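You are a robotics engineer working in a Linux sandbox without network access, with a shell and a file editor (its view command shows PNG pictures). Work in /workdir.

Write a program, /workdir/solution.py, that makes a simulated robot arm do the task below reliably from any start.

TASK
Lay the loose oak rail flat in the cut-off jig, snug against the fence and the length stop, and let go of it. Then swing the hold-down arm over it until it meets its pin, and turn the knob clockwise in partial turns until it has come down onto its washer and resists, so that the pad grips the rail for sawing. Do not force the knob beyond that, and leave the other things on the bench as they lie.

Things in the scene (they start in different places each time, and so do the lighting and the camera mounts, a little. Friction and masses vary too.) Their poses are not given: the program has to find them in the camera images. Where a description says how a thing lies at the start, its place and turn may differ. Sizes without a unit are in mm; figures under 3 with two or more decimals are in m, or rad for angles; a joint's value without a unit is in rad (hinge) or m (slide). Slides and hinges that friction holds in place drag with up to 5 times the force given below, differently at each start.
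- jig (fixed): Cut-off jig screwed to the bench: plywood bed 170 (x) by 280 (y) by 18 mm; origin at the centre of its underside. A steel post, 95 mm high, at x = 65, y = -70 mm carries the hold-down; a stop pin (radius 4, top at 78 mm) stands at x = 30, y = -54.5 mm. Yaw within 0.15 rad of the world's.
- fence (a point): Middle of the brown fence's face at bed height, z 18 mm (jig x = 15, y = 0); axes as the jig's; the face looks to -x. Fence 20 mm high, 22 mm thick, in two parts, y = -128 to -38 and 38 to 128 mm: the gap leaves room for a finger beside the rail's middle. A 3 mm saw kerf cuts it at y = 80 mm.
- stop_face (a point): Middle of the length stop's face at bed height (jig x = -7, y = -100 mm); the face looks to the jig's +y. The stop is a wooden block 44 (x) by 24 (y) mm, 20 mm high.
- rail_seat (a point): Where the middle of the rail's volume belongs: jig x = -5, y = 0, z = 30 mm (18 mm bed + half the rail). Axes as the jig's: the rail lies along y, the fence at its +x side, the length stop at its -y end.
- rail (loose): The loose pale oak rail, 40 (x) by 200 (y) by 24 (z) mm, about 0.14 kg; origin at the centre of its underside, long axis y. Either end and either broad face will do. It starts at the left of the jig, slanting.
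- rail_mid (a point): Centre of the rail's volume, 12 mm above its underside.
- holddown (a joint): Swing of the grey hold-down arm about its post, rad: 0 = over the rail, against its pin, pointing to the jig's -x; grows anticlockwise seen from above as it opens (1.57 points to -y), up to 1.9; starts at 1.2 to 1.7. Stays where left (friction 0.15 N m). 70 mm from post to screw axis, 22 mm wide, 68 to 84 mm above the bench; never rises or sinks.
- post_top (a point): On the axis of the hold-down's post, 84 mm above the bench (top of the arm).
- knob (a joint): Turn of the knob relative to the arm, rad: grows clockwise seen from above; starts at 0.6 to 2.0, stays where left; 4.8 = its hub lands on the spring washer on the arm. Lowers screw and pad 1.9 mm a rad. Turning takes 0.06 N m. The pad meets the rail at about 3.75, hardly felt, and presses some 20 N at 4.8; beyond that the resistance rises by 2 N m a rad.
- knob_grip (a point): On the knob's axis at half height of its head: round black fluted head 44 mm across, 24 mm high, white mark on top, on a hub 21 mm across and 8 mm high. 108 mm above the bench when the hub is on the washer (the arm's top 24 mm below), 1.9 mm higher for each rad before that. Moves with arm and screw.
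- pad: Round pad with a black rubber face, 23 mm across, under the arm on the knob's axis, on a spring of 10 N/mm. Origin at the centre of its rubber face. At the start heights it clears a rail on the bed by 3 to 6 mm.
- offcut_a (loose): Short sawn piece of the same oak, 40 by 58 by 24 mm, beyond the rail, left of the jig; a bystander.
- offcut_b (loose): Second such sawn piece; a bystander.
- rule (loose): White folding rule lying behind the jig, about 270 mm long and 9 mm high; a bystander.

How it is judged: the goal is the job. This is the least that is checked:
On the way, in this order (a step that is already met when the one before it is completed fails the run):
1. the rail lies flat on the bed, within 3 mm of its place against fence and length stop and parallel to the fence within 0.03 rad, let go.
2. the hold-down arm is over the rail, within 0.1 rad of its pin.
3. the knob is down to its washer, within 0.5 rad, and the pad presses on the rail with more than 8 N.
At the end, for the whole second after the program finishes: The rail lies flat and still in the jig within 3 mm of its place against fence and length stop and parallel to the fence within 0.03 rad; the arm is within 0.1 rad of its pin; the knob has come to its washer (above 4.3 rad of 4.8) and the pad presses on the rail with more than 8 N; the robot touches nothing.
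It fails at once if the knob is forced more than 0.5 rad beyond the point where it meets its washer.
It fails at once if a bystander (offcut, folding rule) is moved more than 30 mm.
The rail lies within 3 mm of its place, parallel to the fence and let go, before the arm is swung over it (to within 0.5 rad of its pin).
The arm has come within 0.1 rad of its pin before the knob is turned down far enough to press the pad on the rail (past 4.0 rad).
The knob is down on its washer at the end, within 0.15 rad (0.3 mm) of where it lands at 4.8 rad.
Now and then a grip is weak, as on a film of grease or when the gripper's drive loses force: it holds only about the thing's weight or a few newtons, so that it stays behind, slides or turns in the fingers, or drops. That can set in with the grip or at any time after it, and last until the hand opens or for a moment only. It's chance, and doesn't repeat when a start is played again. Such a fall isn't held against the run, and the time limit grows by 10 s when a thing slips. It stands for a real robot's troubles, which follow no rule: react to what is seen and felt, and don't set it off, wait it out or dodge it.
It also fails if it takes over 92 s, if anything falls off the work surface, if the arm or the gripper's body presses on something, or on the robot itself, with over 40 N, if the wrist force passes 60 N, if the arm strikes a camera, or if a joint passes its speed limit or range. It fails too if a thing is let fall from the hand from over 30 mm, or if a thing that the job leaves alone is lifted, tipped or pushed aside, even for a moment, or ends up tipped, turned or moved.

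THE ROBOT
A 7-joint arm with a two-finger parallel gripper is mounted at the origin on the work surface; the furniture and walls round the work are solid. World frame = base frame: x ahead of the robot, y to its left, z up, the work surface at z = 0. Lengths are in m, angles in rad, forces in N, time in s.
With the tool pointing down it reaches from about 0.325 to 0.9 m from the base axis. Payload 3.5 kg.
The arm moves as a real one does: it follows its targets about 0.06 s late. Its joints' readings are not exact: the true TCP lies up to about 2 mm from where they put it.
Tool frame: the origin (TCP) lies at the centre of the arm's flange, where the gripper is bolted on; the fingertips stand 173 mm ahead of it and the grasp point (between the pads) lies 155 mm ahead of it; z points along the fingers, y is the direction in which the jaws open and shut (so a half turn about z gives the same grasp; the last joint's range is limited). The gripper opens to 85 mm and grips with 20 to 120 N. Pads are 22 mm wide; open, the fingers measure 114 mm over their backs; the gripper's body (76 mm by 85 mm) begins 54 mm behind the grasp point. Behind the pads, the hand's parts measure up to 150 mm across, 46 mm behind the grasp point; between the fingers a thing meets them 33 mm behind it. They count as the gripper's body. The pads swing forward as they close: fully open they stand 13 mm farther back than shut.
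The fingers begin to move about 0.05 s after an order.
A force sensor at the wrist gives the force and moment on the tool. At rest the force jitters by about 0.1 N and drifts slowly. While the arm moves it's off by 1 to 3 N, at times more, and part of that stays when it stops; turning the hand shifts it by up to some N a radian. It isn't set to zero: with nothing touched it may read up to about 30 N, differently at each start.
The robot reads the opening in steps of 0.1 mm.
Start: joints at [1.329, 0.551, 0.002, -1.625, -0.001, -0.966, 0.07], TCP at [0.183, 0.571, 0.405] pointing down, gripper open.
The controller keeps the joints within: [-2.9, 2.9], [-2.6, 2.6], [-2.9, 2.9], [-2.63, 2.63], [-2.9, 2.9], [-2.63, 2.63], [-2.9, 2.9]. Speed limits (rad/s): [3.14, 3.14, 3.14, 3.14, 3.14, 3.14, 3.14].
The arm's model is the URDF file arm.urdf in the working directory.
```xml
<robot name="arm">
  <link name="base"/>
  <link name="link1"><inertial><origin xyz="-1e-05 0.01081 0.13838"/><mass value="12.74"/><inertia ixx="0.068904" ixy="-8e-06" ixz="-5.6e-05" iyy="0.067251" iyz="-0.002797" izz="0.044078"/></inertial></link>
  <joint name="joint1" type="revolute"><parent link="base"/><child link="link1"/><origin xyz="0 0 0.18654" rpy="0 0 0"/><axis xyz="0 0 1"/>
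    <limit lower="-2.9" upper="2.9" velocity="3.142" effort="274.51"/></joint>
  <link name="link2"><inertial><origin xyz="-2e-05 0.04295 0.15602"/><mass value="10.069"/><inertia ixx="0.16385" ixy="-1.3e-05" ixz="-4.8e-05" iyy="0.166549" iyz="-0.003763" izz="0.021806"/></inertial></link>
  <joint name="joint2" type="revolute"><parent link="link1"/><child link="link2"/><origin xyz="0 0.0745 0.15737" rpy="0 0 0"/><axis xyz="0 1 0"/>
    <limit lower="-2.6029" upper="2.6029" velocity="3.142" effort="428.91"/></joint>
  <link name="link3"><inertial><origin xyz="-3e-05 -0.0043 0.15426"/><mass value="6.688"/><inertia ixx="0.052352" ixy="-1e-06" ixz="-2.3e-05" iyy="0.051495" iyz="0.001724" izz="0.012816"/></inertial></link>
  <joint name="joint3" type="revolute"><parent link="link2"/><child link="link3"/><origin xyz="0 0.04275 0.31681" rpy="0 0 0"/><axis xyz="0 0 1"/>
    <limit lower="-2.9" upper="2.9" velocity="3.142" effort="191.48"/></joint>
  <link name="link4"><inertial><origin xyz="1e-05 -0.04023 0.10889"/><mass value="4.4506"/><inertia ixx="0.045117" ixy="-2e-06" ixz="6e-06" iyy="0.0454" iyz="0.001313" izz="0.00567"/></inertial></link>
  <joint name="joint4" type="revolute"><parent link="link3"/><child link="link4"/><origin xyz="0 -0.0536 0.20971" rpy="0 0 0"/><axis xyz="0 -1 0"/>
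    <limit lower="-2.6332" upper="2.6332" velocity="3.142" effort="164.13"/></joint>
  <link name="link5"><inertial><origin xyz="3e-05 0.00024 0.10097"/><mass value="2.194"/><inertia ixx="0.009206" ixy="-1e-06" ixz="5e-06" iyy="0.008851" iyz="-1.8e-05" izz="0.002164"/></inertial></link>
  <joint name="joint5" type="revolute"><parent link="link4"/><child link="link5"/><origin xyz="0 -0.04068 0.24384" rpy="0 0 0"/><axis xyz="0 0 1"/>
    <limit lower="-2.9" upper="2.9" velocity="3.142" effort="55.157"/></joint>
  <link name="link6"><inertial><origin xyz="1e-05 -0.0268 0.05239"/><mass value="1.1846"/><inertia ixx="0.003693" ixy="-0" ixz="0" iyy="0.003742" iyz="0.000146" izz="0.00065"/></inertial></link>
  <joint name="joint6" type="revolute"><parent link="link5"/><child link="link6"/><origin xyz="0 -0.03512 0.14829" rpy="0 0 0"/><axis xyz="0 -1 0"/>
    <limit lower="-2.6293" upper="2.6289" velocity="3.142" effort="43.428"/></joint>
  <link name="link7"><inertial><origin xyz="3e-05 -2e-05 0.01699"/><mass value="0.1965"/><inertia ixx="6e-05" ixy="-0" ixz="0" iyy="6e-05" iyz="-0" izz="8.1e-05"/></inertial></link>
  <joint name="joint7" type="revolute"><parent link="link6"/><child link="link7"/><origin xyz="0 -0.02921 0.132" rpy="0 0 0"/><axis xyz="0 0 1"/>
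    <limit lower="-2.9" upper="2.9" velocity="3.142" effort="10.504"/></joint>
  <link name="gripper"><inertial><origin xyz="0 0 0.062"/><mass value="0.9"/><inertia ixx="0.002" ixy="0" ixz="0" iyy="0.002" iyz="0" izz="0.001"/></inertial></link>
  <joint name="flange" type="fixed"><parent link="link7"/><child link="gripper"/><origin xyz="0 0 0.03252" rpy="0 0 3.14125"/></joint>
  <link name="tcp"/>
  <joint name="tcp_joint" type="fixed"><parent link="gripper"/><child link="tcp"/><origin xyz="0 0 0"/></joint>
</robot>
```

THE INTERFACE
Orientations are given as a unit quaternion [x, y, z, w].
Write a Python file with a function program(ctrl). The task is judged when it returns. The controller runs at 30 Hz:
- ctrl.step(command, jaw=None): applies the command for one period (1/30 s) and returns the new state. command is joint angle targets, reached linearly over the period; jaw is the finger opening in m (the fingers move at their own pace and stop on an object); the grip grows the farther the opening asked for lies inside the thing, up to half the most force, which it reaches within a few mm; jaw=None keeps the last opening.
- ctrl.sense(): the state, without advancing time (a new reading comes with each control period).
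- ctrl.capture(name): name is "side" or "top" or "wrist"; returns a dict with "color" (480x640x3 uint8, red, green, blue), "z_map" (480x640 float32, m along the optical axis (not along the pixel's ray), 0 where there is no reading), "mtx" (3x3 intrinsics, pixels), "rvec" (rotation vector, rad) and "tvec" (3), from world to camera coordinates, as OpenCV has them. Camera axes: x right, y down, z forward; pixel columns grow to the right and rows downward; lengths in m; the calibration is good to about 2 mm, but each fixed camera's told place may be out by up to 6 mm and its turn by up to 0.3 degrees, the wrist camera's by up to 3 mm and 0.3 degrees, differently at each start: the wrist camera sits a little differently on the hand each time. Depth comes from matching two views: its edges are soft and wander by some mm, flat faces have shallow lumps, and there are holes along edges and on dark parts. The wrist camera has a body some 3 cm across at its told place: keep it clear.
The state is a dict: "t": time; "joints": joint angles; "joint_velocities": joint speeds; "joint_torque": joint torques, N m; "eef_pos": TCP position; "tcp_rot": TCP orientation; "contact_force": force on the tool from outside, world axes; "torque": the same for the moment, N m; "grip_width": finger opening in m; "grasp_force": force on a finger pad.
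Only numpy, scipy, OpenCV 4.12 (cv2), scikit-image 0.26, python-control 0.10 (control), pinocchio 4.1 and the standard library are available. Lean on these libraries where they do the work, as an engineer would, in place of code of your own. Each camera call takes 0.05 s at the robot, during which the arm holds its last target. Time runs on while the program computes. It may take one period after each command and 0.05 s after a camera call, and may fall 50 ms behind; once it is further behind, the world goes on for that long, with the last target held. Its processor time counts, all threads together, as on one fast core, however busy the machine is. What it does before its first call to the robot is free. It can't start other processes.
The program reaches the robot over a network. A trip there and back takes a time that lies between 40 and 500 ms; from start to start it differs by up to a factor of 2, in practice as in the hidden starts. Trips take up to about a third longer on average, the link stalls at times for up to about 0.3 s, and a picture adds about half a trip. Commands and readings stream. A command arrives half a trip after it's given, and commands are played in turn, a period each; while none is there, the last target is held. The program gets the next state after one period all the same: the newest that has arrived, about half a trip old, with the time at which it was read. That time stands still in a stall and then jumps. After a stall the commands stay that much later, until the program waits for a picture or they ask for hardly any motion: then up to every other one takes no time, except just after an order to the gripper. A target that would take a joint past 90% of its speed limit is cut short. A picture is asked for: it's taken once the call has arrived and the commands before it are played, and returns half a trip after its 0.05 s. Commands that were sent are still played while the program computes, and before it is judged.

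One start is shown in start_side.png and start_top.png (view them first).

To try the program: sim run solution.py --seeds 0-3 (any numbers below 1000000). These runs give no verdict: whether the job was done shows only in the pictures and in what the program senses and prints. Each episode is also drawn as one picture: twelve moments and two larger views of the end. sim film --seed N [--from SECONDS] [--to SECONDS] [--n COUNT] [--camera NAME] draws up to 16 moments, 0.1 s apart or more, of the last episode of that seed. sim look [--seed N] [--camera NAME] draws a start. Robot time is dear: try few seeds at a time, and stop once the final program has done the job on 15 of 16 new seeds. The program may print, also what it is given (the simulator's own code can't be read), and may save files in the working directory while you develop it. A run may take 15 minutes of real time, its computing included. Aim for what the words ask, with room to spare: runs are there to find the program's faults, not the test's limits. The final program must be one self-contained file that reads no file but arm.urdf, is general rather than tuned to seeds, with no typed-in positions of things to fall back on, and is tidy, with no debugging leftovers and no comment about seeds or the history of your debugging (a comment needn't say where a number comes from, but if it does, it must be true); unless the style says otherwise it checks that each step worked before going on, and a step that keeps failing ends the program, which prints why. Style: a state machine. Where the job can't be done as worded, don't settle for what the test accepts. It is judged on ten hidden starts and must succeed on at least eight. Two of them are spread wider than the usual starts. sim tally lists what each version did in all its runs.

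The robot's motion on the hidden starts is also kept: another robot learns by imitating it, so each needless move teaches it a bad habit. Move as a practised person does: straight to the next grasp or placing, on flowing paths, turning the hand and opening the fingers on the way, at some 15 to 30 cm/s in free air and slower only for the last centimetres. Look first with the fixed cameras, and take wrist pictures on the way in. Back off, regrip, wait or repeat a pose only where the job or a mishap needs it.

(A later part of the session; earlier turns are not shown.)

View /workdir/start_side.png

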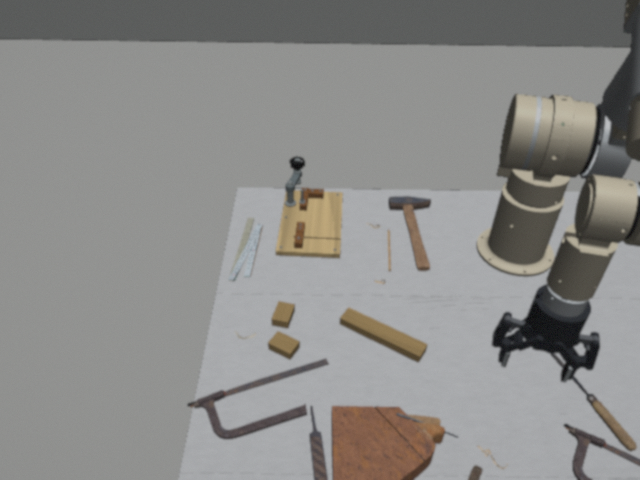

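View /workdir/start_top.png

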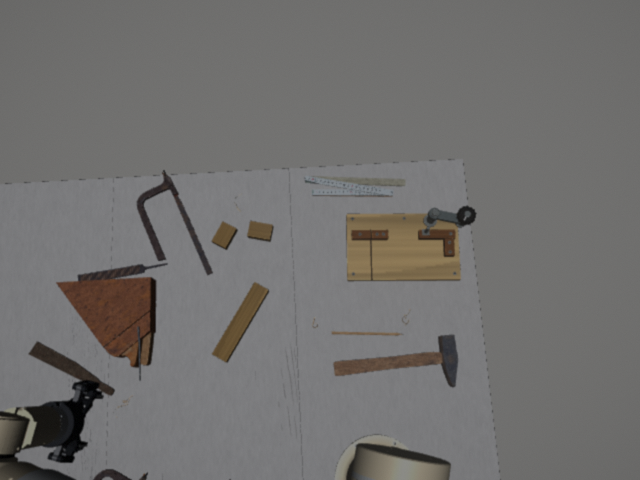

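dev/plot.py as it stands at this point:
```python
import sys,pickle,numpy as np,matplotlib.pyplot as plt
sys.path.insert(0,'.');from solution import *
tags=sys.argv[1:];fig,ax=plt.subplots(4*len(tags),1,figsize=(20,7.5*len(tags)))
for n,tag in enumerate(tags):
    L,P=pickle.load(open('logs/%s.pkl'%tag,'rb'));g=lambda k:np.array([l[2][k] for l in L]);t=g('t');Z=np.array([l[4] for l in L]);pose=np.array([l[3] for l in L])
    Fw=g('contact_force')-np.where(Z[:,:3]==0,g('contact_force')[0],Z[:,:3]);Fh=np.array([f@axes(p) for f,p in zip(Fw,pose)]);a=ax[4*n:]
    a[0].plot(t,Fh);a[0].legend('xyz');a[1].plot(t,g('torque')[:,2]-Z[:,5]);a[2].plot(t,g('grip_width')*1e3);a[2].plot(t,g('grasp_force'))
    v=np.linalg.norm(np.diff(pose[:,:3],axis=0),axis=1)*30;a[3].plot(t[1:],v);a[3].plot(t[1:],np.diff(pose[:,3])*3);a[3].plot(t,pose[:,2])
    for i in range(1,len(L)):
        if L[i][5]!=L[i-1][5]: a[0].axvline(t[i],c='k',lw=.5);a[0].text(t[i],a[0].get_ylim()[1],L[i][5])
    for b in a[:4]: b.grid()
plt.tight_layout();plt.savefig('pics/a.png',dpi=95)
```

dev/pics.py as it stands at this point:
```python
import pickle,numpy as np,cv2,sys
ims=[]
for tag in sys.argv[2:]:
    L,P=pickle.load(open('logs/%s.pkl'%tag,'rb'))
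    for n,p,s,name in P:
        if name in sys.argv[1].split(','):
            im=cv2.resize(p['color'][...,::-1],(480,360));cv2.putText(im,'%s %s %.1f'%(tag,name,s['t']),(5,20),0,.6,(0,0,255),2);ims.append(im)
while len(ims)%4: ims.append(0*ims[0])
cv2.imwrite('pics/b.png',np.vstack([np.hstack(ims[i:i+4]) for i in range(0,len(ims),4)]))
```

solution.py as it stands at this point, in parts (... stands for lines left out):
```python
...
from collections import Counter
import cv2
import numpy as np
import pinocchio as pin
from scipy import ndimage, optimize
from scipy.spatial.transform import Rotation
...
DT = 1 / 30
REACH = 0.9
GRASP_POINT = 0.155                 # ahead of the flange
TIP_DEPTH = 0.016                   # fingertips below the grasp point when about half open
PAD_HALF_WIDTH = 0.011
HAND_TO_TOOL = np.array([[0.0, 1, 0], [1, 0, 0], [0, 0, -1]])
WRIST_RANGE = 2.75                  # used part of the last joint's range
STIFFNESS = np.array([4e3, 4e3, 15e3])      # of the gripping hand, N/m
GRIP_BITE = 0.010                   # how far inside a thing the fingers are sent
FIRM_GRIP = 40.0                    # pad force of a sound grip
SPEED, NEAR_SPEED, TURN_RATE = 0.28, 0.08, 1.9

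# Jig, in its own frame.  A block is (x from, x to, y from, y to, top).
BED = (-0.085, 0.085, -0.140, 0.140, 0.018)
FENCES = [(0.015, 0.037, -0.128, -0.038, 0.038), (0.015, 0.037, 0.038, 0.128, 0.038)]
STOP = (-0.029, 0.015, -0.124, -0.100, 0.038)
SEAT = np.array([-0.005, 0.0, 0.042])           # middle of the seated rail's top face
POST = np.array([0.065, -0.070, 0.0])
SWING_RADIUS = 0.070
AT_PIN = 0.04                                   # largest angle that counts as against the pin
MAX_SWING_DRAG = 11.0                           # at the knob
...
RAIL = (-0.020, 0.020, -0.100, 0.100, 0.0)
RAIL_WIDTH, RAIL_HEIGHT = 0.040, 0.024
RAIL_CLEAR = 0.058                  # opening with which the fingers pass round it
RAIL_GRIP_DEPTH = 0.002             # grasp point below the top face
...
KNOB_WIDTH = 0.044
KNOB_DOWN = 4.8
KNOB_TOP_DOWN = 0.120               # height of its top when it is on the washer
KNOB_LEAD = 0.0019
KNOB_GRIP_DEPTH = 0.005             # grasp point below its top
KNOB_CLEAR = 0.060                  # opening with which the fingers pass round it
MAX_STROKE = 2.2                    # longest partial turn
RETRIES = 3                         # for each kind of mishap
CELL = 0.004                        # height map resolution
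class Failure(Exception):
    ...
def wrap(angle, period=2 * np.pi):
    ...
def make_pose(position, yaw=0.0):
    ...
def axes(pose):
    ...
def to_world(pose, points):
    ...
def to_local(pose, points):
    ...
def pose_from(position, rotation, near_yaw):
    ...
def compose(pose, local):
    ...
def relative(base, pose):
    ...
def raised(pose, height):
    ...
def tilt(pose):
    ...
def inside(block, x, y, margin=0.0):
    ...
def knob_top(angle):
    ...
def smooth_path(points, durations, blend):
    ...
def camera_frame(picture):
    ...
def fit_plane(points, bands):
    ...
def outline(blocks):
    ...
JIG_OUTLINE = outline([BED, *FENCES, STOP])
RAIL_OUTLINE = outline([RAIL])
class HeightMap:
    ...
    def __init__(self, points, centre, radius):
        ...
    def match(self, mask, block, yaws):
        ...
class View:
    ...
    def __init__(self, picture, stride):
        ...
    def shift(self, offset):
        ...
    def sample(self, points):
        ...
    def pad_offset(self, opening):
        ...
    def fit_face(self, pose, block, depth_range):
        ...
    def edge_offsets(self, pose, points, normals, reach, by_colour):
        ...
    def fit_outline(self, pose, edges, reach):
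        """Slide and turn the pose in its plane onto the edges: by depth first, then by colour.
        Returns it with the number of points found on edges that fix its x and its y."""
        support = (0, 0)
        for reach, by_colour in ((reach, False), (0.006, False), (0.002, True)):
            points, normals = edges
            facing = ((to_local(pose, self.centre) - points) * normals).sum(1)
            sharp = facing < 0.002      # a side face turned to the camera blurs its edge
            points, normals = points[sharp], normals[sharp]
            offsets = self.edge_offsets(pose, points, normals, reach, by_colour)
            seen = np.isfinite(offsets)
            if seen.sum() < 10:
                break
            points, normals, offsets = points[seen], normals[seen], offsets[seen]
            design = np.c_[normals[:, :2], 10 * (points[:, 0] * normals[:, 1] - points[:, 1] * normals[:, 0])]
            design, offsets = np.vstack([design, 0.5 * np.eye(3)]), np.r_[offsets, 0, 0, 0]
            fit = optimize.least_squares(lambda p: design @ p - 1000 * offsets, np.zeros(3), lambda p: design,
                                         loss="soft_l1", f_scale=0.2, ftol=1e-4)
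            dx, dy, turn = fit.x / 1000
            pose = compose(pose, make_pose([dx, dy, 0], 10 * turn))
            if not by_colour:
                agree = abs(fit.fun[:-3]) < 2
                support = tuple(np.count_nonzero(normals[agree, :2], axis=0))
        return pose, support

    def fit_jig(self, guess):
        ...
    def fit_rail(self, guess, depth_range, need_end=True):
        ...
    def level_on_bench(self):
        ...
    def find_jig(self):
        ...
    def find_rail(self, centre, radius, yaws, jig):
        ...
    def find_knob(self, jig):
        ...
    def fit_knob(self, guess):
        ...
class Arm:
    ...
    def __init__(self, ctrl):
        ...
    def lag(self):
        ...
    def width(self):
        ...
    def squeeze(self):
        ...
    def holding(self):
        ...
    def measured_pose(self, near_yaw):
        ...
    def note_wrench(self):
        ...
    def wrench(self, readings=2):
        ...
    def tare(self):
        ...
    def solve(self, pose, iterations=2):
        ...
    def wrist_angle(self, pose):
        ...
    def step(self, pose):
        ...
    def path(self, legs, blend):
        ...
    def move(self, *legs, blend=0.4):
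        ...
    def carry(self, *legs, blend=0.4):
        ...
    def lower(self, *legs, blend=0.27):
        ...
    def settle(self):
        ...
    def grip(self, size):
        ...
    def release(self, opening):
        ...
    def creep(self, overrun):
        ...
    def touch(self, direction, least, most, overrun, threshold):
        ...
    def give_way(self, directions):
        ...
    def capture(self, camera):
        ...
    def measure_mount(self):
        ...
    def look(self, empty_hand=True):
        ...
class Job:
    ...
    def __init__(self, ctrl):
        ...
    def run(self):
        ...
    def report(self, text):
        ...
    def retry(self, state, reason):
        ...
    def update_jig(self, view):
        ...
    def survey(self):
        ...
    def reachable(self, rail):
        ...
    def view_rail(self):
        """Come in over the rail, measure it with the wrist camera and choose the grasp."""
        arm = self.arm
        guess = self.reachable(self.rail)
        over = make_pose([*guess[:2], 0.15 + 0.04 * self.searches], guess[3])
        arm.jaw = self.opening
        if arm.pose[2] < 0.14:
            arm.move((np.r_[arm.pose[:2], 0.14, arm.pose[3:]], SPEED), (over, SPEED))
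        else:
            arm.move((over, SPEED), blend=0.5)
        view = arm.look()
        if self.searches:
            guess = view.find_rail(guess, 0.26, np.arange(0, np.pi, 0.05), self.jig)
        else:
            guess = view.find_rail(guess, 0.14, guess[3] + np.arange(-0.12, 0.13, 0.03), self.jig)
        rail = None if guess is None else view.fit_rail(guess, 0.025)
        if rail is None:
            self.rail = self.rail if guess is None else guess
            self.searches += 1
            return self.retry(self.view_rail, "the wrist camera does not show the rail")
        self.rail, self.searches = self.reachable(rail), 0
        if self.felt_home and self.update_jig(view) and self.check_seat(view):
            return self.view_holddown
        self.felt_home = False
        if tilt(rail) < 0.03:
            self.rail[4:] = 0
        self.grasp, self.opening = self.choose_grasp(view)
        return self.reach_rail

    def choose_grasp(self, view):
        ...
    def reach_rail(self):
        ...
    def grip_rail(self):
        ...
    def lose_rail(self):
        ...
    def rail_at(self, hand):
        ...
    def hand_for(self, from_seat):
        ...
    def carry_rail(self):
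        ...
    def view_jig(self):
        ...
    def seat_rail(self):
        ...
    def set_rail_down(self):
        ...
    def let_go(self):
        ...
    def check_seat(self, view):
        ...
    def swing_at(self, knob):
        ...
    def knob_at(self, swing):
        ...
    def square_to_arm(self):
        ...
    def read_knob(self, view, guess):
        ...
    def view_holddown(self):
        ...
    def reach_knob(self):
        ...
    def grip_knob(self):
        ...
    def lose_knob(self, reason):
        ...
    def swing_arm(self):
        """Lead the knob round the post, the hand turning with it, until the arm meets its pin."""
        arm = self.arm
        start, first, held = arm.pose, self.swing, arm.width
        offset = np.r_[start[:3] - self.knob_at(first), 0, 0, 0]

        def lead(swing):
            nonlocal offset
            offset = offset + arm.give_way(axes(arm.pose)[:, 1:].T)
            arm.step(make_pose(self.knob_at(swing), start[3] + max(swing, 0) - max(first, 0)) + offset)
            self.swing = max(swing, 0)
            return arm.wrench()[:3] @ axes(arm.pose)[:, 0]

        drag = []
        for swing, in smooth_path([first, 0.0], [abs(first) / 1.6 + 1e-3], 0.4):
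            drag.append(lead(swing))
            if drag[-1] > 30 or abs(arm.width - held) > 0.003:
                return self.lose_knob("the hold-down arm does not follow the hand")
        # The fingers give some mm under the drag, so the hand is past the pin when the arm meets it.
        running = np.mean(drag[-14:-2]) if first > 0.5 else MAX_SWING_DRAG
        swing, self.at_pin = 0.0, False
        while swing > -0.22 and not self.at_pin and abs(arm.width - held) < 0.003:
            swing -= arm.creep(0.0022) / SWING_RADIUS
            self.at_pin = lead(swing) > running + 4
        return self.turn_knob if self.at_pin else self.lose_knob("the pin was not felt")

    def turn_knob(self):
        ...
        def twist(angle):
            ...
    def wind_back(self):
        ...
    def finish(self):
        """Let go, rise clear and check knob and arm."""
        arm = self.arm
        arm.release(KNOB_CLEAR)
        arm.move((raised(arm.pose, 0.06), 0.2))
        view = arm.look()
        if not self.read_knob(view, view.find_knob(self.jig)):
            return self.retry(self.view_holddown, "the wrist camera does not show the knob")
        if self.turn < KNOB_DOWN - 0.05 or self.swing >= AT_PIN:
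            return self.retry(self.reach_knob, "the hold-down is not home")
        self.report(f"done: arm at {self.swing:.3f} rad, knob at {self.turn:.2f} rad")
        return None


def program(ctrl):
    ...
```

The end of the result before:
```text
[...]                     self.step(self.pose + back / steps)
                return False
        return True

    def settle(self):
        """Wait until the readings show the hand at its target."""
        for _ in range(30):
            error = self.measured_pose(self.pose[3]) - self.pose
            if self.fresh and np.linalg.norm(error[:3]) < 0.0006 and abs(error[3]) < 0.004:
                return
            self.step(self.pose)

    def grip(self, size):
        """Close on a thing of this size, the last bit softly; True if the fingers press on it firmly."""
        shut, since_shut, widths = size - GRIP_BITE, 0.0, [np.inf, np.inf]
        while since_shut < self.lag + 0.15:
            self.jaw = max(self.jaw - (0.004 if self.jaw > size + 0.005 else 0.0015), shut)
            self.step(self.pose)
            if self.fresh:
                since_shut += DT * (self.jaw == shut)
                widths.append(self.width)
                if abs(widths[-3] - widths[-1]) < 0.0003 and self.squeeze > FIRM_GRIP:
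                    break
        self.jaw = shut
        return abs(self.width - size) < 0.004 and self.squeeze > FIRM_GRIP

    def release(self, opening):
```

```bash
cd /workdir; cat > dev/ed10.py <<'E'
s=open('solution.py').read()
def rep(a,b):
    global s
    assert a in s,a
    s=s.replace(a,b)
rep('''            self.rail = self.rail if guess is None else guess
''','''            if guess is not None:
                self.rail = guess
            elif self.grasp is not None:        # it fell somewhere between here and where it was picked up
                self.rail[:2] = (self.rail[:2] + self.grasp[:2]) / 2
''')
rep("if self.turn < KNOB_DOWN - 0.05 or self.swing >= AT_PIN:","if self.turn < KNOB_DOWN - 0.05 or self.swing >= 1.5 * AT_PIN:")
rep("STIFFNESS = np.array([4e3, 4e3, 15e3])      # of the gripping hand, N/m","STIFFNESS = np.array([4e3, 4e3, 15e3])      # of the arm at the fingers, N/m")
rep("# The fingers give some mm under the drag, so the hand is past the pin when the arm meets it.","# The robot gives some mm under the drag, so its target is past the pin when the arm meets it.")
rep('''            design = np.c_[normals[:, :2], 10 *''','''            # Unknowns in mm, the turn as the travel at 0.1 m; a weak prior holds what no edge fixes.
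            design = np.c_[normals[:, :2], 10 *''')
open('solution.py','w').write(s)
E
python dev/ed10.py; python - <<'E'
import sys;sys.path.insert(0,'.')
from solution import *;import pickle,glob
np.set_printoptions(precision=3,suppress=True)
for f in glob.glob('data/g*'):
    d=pickle.load(open(f,'rb'))
    for n in('top','side'):
        v=View(d[n],1);v.level_on_bench();j=v.find_jig();print(n,j,j is not None and (v.find_knob(j),v.find_rail(to_world(j,[-.08,.3,0]),.32,np.arange(0,np.pi,.07),j)))
E
sim run solution.py --seeds 100-105
```

```text
top [ 0.538 -0.104  0.    -0.15   0.     0.   ] (array([ 0.581, -0.25 ,  0.124]), array([0.436, 0.249, 0.023, 1.4  , 0.   , 0.   ]))
side [ 0.534 -0.096  0.    -0.18   0.     0.   ] (array([ 0.58 , -0.235,  0.123]), array([0.429, 0.249, 0.023, 1.4  , 0.   , 0.   ]))
top [ 0.526 -0.008  0.     0.12   0.     0.   ] (array([ 0.584, -0.135,  0.125]), array([0.475, 0.316, 0.024, 1.05 , 0.   , 0.   ]))
side [ 0.526 -0.016  0.     0.12   0.     0.   ] (array([ 0.589, -0.135,  0.124]), array([0.471, 0.308, 0.022, 1.05 , 0.   , 0.   ]))
seed 100: ran (19.88 s, 0.17 s of it while the program computed)
  peaks (forces smoothed over 0.04 s; joint_speed as a share of its limit): {'wrist_N': 18.04, 'joint_speed': 0.6}
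  printed:
      9.3 s  rail seen -0.3 mm off the fence, 0.4 mm off the stop, -0.007 rad askew
     12.3 s  arm at its pin (0.002 rad), knob at 1.31 rad
     15.8 s  arm at its pin (-0.002 rad), knob at 3.05 rad
     17.6 s  the knob resists at 4.83 rad
     18.6 s  done: arm at 0.000 rad, knob at 4.80 rad
seed 101: ran (20.68 s, 0.17 s of it while the program computed)
  peaks (forces smoothed over 0.04 s; joint_speed as a share of its limit): {'wrist_N': 16.63, 'joint_speed': 0.6}
  printed:
     10.1 s  rail seen 0.3 mm off the fence, 0.2 mm off the stop, 0.000 rad askew
     13.1 s  arm at its pin (-0.009 rad), knob at 1.09 rad
     16.5 s  arm at its pin (-0.014 rad), knob at 2.94 rad
     18.4 s  the knob resists at 4.81 rad
     19.4 s  done: arm at -0.006 rad, knob at 4.79 rad
seed 102: ran (22.56 s, 0.17 s of it while the program computed)
  peaks (forces smoothed over 0.04 s; joint_speed as a share of its limit): {'wrist_N': 23.24, 'joint_speed': 0.6}
  printed:
     10.4 s  rail seen 0.1 mm off the fence, 0.6 mm off the stop, -0.001 rad askew
     14.8 s  arm at its pin (0.003 rad), knob at 0.83 rad
     18.3 s  arm at its pin (0.000 rad), knob at 2.81 rad
     20.3 s  the knob resists at 4.83 rad
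     21.2 s  done: arm at 0.000 rad, knob at 4.80 rad
seed 103: ran (24.62 s, 0.28 s of it while the program computed)
  peaks (forces smoothed over 0.04 s; joint_speed as a share of its limit): {'wrist_N': 21.34, 'joint_speed': 0.6}
  printed:
      4.7 s  the rail slipped out of the fingers
     13.2 s  rail seen -0.5 mm off the fence, 0.2 mm off the stop, -0.008 rad askew
     16.4 s  arm at its pin (-0.002 rad), knob at 0.68 rad
     20.5 s  arm at its pin (-0.007 rad), knob at 2.73 rad
     22.4 s  the knob resists at 4.82 rad
     23.3 s  done: arm at -0.010 rad, knob at 4.79 rad
seed 104: ran (20.16 s, 0.15 s of it while the program computed)
  peaks (forces smoothed over 0.04 s; joint_speed as a share of its limit): {'wrist_N': 18.28, 'joint_speed': 0.6}
  printed:
      9.3 s  rail seen 0.4 mm off the fence, 0.3 mm off the stop, 0.002 rad askew
     12.4 s  arm at its pin (-0.002 rad), knob at 0.97 rad
     16.0 s  arm at its pin (-0.003 rad), knob at 2.88 rad
     17.9 s  the knob resists at 4.82 rad
     18.8 s  done: arm at 0.003 rad, knob at 4.80 rad
seed 105: ran (21.58 s, 0.16 s of it while the program computed)
  peaks (forces smoothed over 0.04 s; joint_speed as a share of its limit): {'wrist_N': 16.62, 'joint_speed': 0.6}
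  printed:
      9.9 s  rail seen -0.0 mm off the fence, 0.3 mm off the stop, 0.003 rad askew
     14.0 s  arm at its pin (0.010 rad), knob at 1.30 rad
     17.3 s  arm at its pin (0.005 rad), knob at 3.04 rad
     19.2 s  the knob resists at 4.83 rad
     20.3 s  done: arm at -0.013 rad, knob at 4.79 rad
seed 100 drawn, picture: /workdir/pics/film_36_100.png
seed 101 drawn, picture: /workdir/pics/film_36_101.png
seed 102 drawn, picture: /workdir/pics/film_36_102.png
seed 103 drawn, picture: /workdir/pics/film_36_103.png
seed 104 drawn, picture: /workdir/pics/film_36_104.png
seed 105 drawn, picture: /workdir/pics/film_36_105.png
6 run
```

View /workdir/pics/film_36_103.png

```bash
cd /workdir; sim run solution.py --seeds 106-110
```

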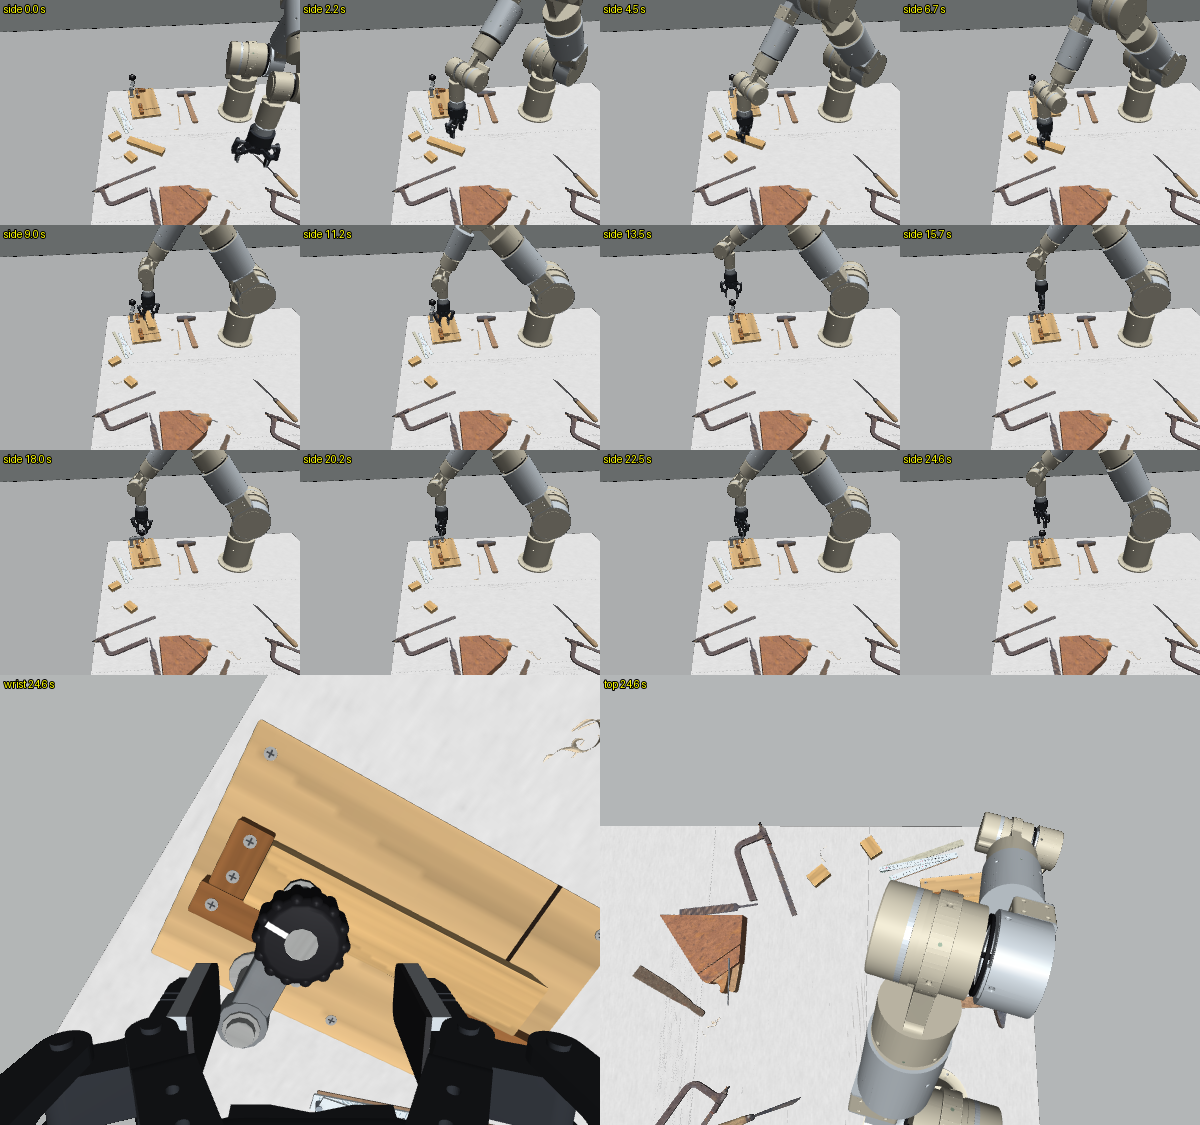

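```text
seed 106: ran (21.57 s, 0.17 s of it while the program computed)
  peaks (forces smoothed over 0.04 s; joint_speed as a share of its limit): {'wrist_N': 21.81, 'joint_speed': 0.6}
  printed:
     10.3 s  rail seen -0.7 mm off the fence, 0.2 mm off the stop, -0.004 rad askew
     13.8 s  arm at its pin (0.015 rad), knob at 1.18 rad
     17.1 s  arm at its pin (0.016 rad), knob at 2.99 rad
     19.1 s  the knob resists at 4.85 rad
     20.2 s  done: arm at 0.007 rad, knob at 4.80 rad
seed 107: ran (20.62 s, 0.18 s of it while the program computed)
  peaks (forces smoothed over 0.04 s; joint_speed as a share of its limit): {'wrist_N': 15.89, 'joint_speed': 0.61}
  printed:
     10.2 s  rail seen 0.5 mm off the fence, -0.2 mm off the stop, -0.001 rad askew
     13.1 s  arm at its pin (0.015 rad), knob at 1.05 rad
     16.4 s  arm at its pin (0.020 rad), knob at 2.93 rad
     18.4 s  the knob resists at 4.85 rad
     19.3 s  done: arm at 0.007 rad, knob at 4.81 rad
seed 108: ran (20.87 s, 0.18 s of it while the program computed)
  peaks (forces smoothed over 0.04 s; joint_speed as a share of its limit): {'wrist_N': 16.67, 'joint_speed': 0.6}
  printed:
      9.9 s  rail seen 0.5 mm off the fence, 0.4 mm off the stop, 0.004 rad askew
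     12.9 s  arm at its pin (0.001 rad), knob at 0.91 rad
     16.6 s  arm at its pin (-0.001 rad), knob at 2.85 rad
     18.6 s  the knob resists at 4.83 rad
     19.5 s  done: arm at 0.005 rad, knob at 4.80 rad
seed 109: ran (21.92 s, 0.18 s of it while the program computed)
  peaks (forces smoothed over 0.04 s; joint_speed as a share of its limit): {'wrist_N': 21.64, 'joint_speed': 0.6}
  printed:
      9.6 s  rail seen -0.0 mm off the fence, 0.1 mm off the stop, 0.002 rad askew
     14.0 s  arm at its pin (0.021 rad), knob at 0.80 rad
     17.6 s  arm at its pin (0.019 rad), knob at 2.79 rad
     19.7 s  the knob resists at 4.85 rad
     20.6 s  done: arm at 0.004 rad, knob at 4.80 rad
seed 110: ran (19.55 s, 0.16 s of it while the program computed)
  peaks (forces smoothed over 0.04 s; joint_speed as a share of its limit): {'wrist_N': 17.43, 'joint_speed': 0.6}
  printed:
      9.5 s  rail seen 0.3 mm off the fence, 0.7 mm off the stop, 0.003 rad askew
     12.6 s  arm at its pin (0.004 rad), knob at 1.60 rad
     15.5 s  arm at its pin (0.000 rad), knob at 3.20 rad
     17.3 s  the knob resists at 4.83 rad
     18.2 s  done: arm at 0.006 rad, knob at 4.80 rad
seed 106 drawn, picture: /workdir/pics/film_41_106.png
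seed 107 drawn, picture: /workdir/pics/film_41_107.png
seed 108 drawn, picture: /workdir/pics/film_41_108.png
seed 109 drawn, picture: /workdir/pics/film_41_109.png
seed 110 drawn, picture: /workdir/pics/film_41_110.png
5 run
```

```bash
cd /workdir; sim run solution.py --seeds 111-115; python - <<'E'
import cv2,numpy as np,glob
ends=[];dif=[]
for s in range(100,116):
    im=cv2.imread(sorted(glob.glob('pics/film_*_%d.png'%s))[-1]);e=cv2.resize(im[675:1125,:600],(480,360));cv2.putText(e,str(s),(400,25),0,.8,(0,0,255),2);ends.append(e)
    a=im[70:225,70:230];b=im[520:675,970:1130];dif.append(cv2.resize(np.hstack([a,255-cv2.absdiff(a,b)]),None,fx=1.5,fy=1.5))
g=lambda L:np.vstack([np.hstack(L[i:i+4]) for i in range(0,16,4)])
cv2.imwrite('pics/a.png',g(ends));cv2.imwrite('pics/b.png',g(dif))
E
sim tally | tail -15; python -m pyflakes solution.py 2>&1 | head; awk 'length>120' solution.py | wc -l; grep -n -i "seed\|debug" solution.py
```

View /workdir/pics/a.png

View /workdir/pics/b.png

```text
seed 111: ran (20.81 s, 0.18 s of it while the program computed)
  peaks (forces smoothed over 0.04 s; joint_speed as a share of its limit): {'wrist_N': 18.25, 'joint_speed': 0.6}
  printed:
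     10.5 s  rail seen -0.1 mm off the fence, 0.3 mm off the stop, 0.001 rad askew
     13.6 s  arm at its pin (0.008 rad), knob at 1.46 rad
     16.7 s  arm at its pin (0.002 rad), knob at 3.12 rad
     18.5 s  the knob resists at 4.83 rad
     19.5 s  done: arm at 0.001 rad, knob at 4.80 rad
seed 112: ran (25.24 s, 0.19 s of it while the program computed)
  peaks (forces smoothed over 0.04 s; joint_speed as a share of its limit): {'wrist_N': 18.04, 'joint_speed': 0.64}
  printed:
      8.2 s  fence, stop or bed was not felt
     14.8 s  rail seen -0.1 mm off the fence, 0.4 mm off the stop, -0.001 rad askew
     18.3 s  arm at its pin (0.010 rad), knob at 1.75 rad
     21.3 s  arm at its pin (0.004 rad), knob at 3.26 rad
     23.0 s  the knob resists at 4.83 rad
     23.9 s  done: arm at -0.005 rad, knob at 4.79 rad
seed 113: ran (19.6 s, 0.19 s of it while the program computed)
  peaks (forces smoothed over 0.04 s; joint_speed as a share of its limit): {'wrist_N': 17.58, 'joint_speed': 0.59}
  printed:
      9.6 s  rail seen 0.1 mm off the fence, 0.2 mm off the stop, 0.001 rad askew
     12.7 s  arm at its pin (0.012 rad), knob at 1.73 rad
     15.6 s  arm at its pin (0.012 rad), knob at 3.26 rad
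     17.4 s  the knob resists at 4.84 rad
     18.3 s  done: arm at 0.007 rad, knob at 4.81 rad
seed 114: ran (21.37 s, 0.17 s of it while the program computed)
  peaks (forces smoothed over 0.04 s; joint_speed as a share of its limit): {'wrist_N': 17.49, 'joint_speed': 0.6}
  printed:
     10.2 s  rail seen -0.2 mm off the fence, -0.1 mm off the stop, -0.003 rad askew
     13.4 s  arm at its pin (0.010 rad), knob at 0.72 rad
     17.1 s  arm at its pin (0.009 rad), knob at 2.76 rad
     19.1 s  the knob resists at 4.84 rad
     20.1 s  done: arm at 0.007 rad, knob at 4.81 rad
seed 115: ran (21.84 s, 0.21 s of it while the program computed)
  peaks (forces smoothed over 0.04 s; joint_speed as a share of its limit): {'wrist_N': 16.93, 'joint_speed': 0.62}
  printed:
     10.0 s  rail seen 0.7 mm off the fence, 0.1 mm off the stop, 0.022 rad askew
     10.0 s  the rail is not seen in its seat
     11.2 s  rail seen 0.2 mm off the fence, -0.6 mm off the stop, -0.001 rad askew
     15.3 s  arm at its pin (0.023 rad), knob at 1.82 rad
     17.8 s  arm at its pin (0.022 rad), knob at 3.31 rad
     19.6 s  the knob resists at 4.85 rad
     20.5 s  done: arm at 0.016 rad, knob at 4.81 rad
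seed 111 drawn, picture: /workdir/pics/film_46_111.png
seed 112 drawn, picture: /workdir/pics/film_46_112.png
seed 113 drawn, picture: /workdir/pics/film_46_113.png
seed 114 drawn, picture: /workdir/pics/film_46_114.png
seed 115 drawn, picture: /workdir/pics/film_46_115.png
5 run
version 1, dev/grab.py: 2 runs, on seeds 0-1; peak wrist force 0 N, highest fall 0 mm, largest shift of a thing to be left alone 0 mm
version 2, dev/probe.py: 3 runs, on seeds 2-4; peak wrist force 5 N, highest fall 0 mm, largest shift of a thing to be left alone 0 mm
version 3, dev/wrap.py: 12 runs, on seeds 2-11; peak wrist force 62 N, highest fall 2 mm, largest shift of a thing to be left alone 0 mm
version 4, dev/wrap.py: 4 runs, on seeds 8-11; peak wrist force 25 N, highest fall 0 mm, largest shift of a thing to be left alone 0 mm
version 5, dev/fault.py: 9 runs, on seeds 12-16; peak wrist force 62 N, highest fall 44 mm, largest shift of a thing to be left alone 0 mm
version 6, solution.py as it stands: 16 runs, on seeds 100-115; peak wrist force 23 N, highest fall 31 mm, largest shift of a thing to be left alone 0 mm
0
```

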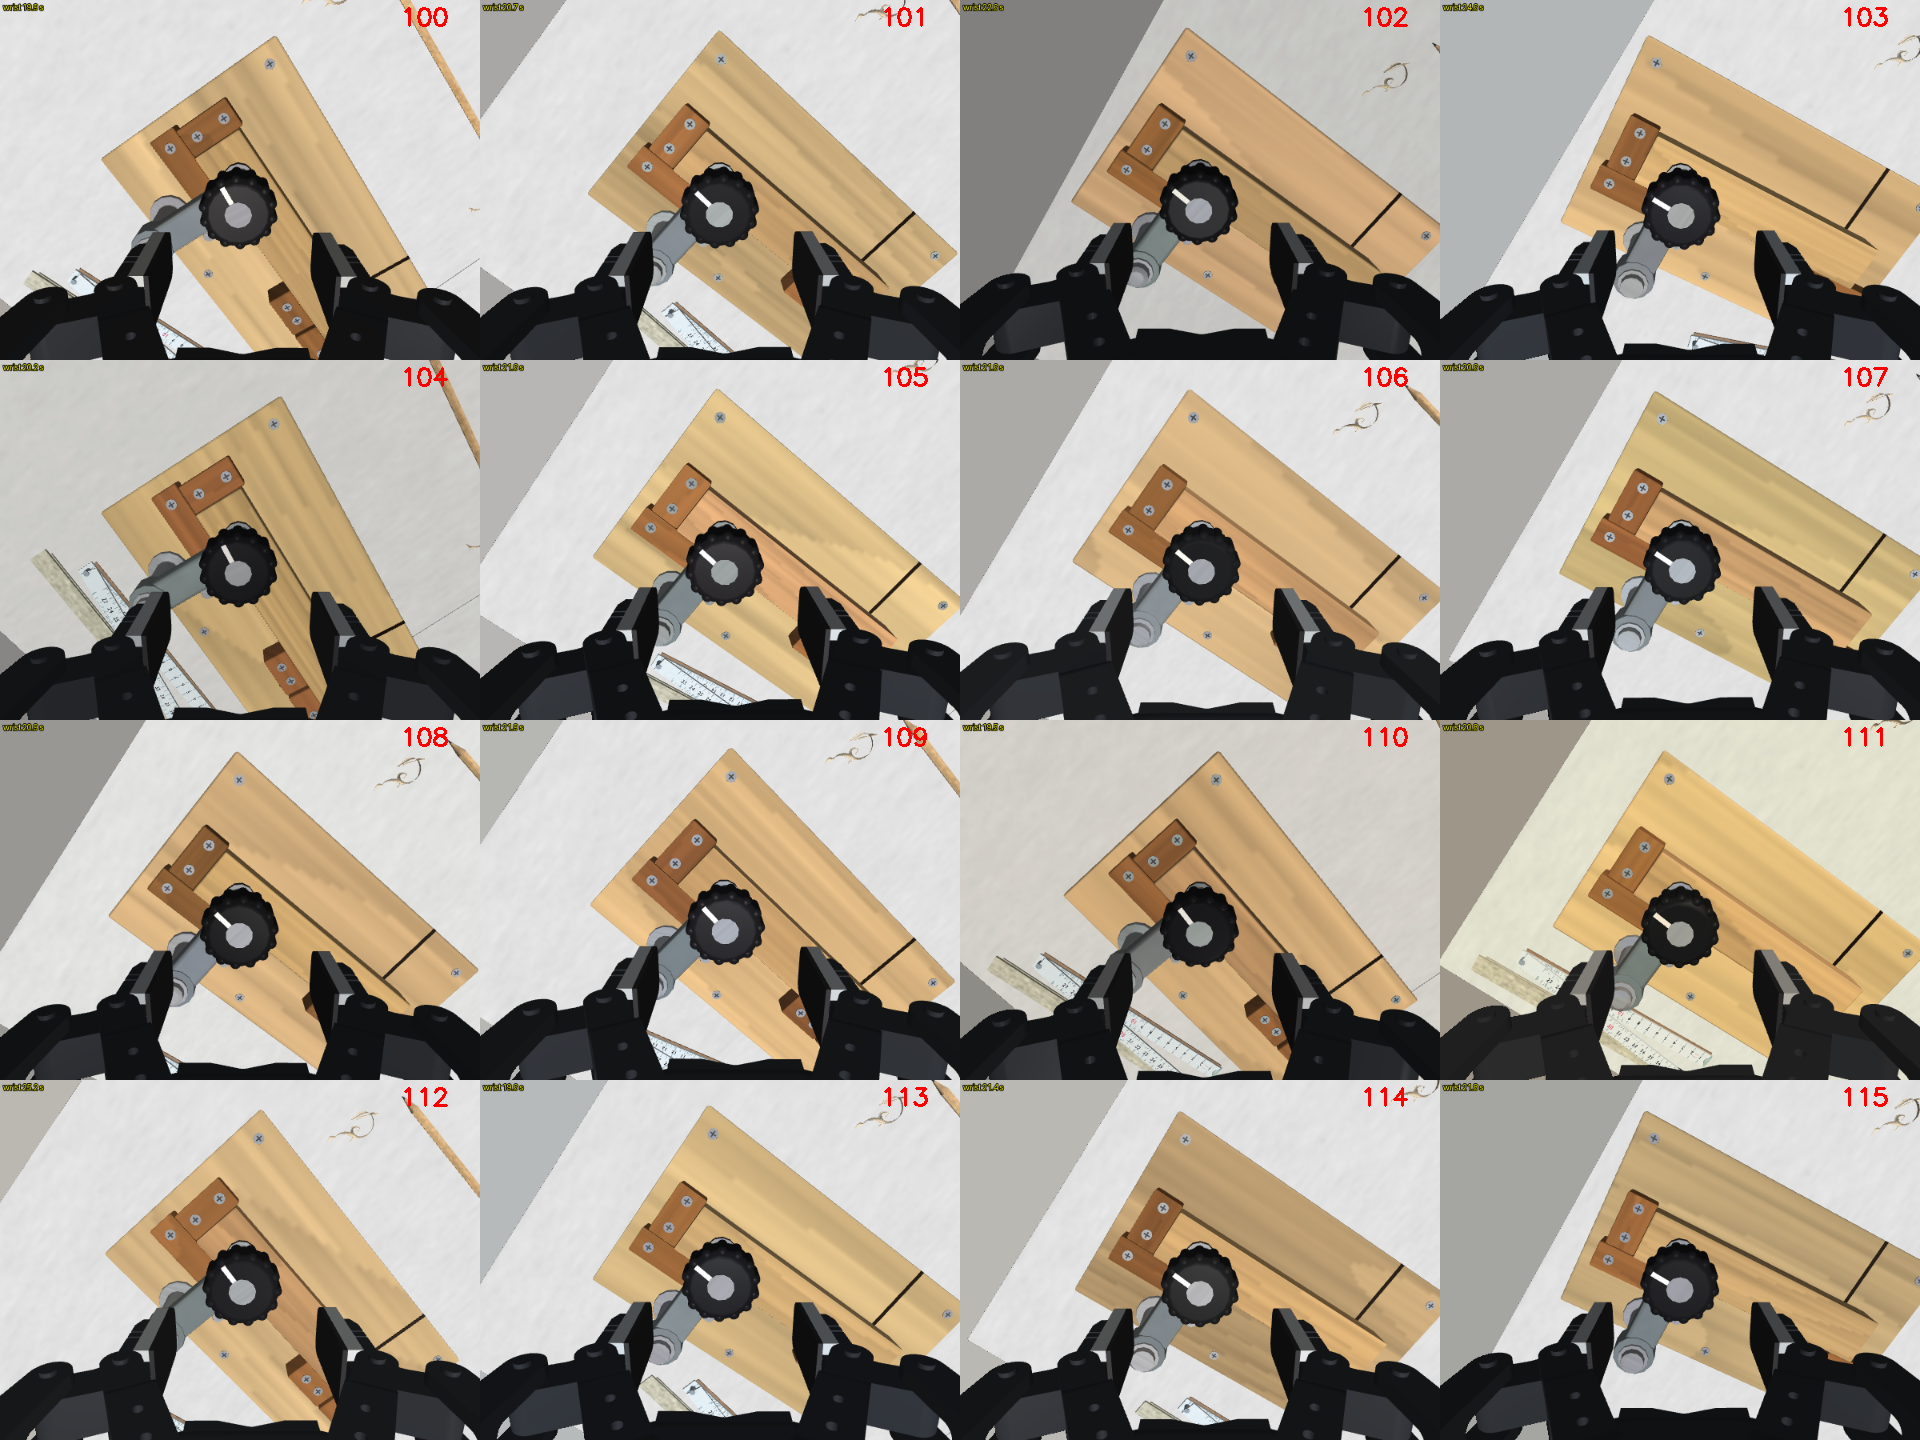

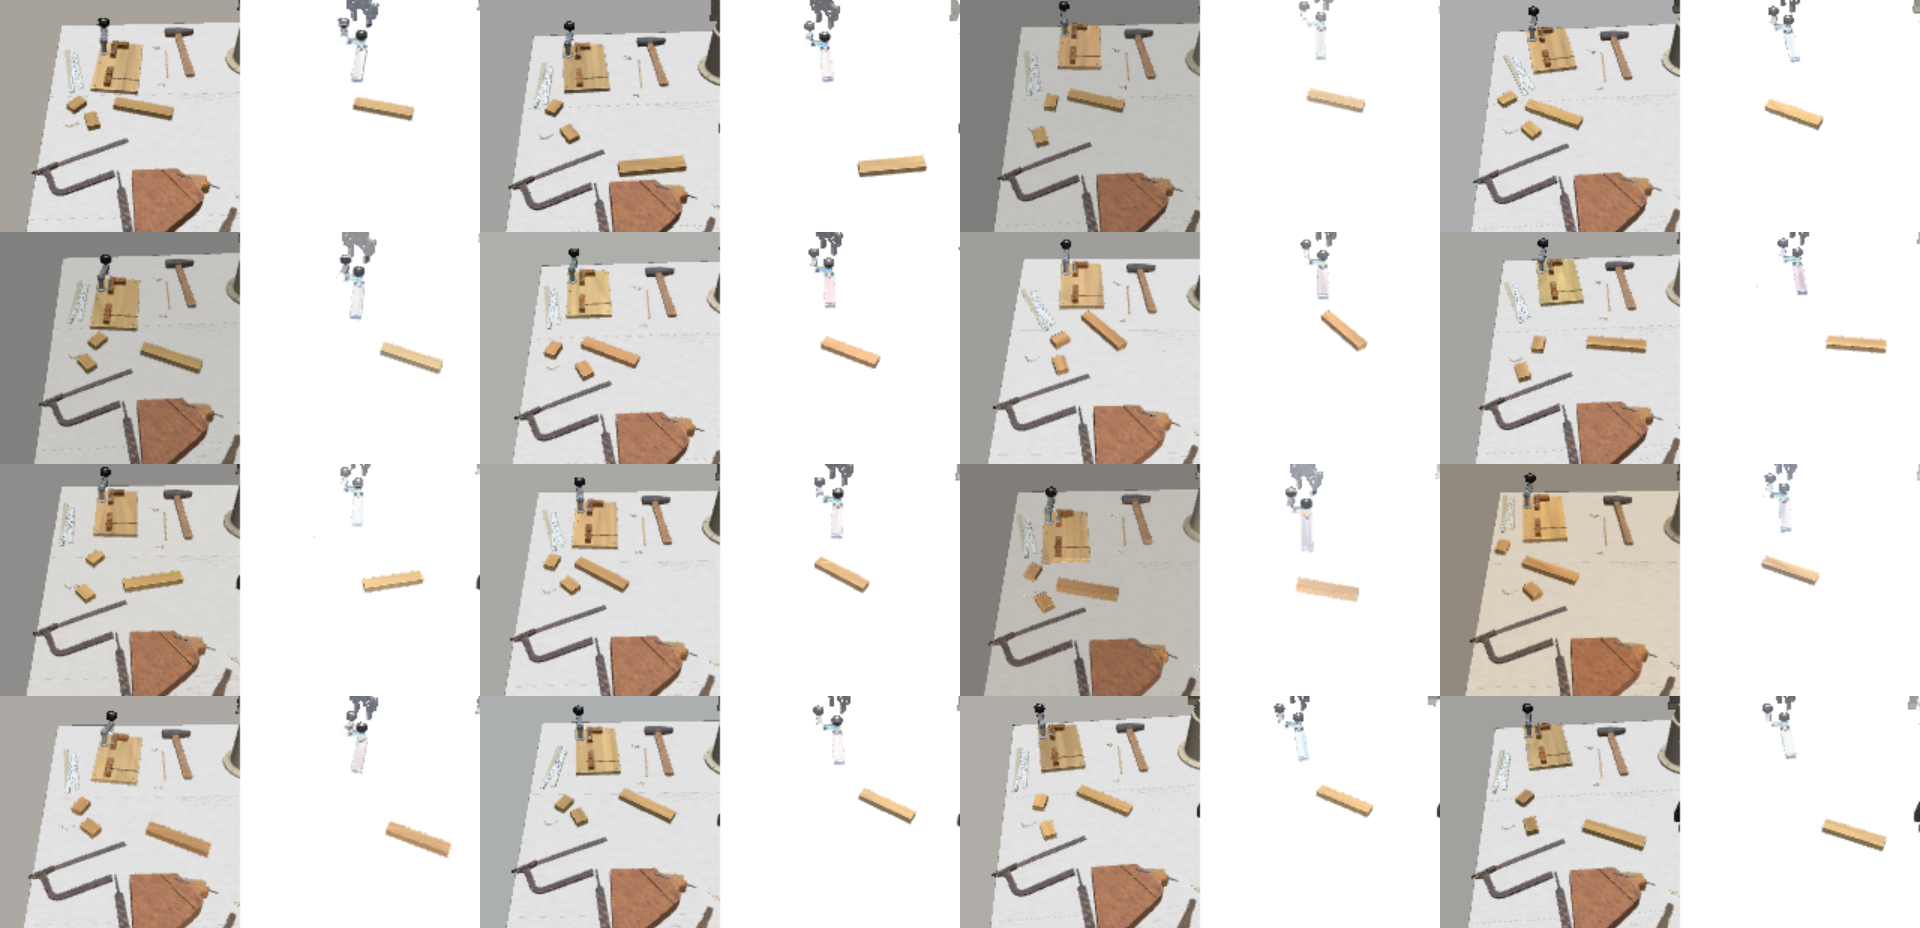

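```bash
cd /workdir; rm -rf logs old data out.txt __pycache__ dev; ls; wc -l solution.py; sim tally | tail -1
```

```text
arm.urdf
pics
solution.py
start_side.png
start_top.png
972 solution.py
version 6, solution.py as it stands: 16 runs, on seeds 100-115; peak wrist force 23 N, highest fall 31 mm, largest shift of a thing to be left alone 0 mm
```

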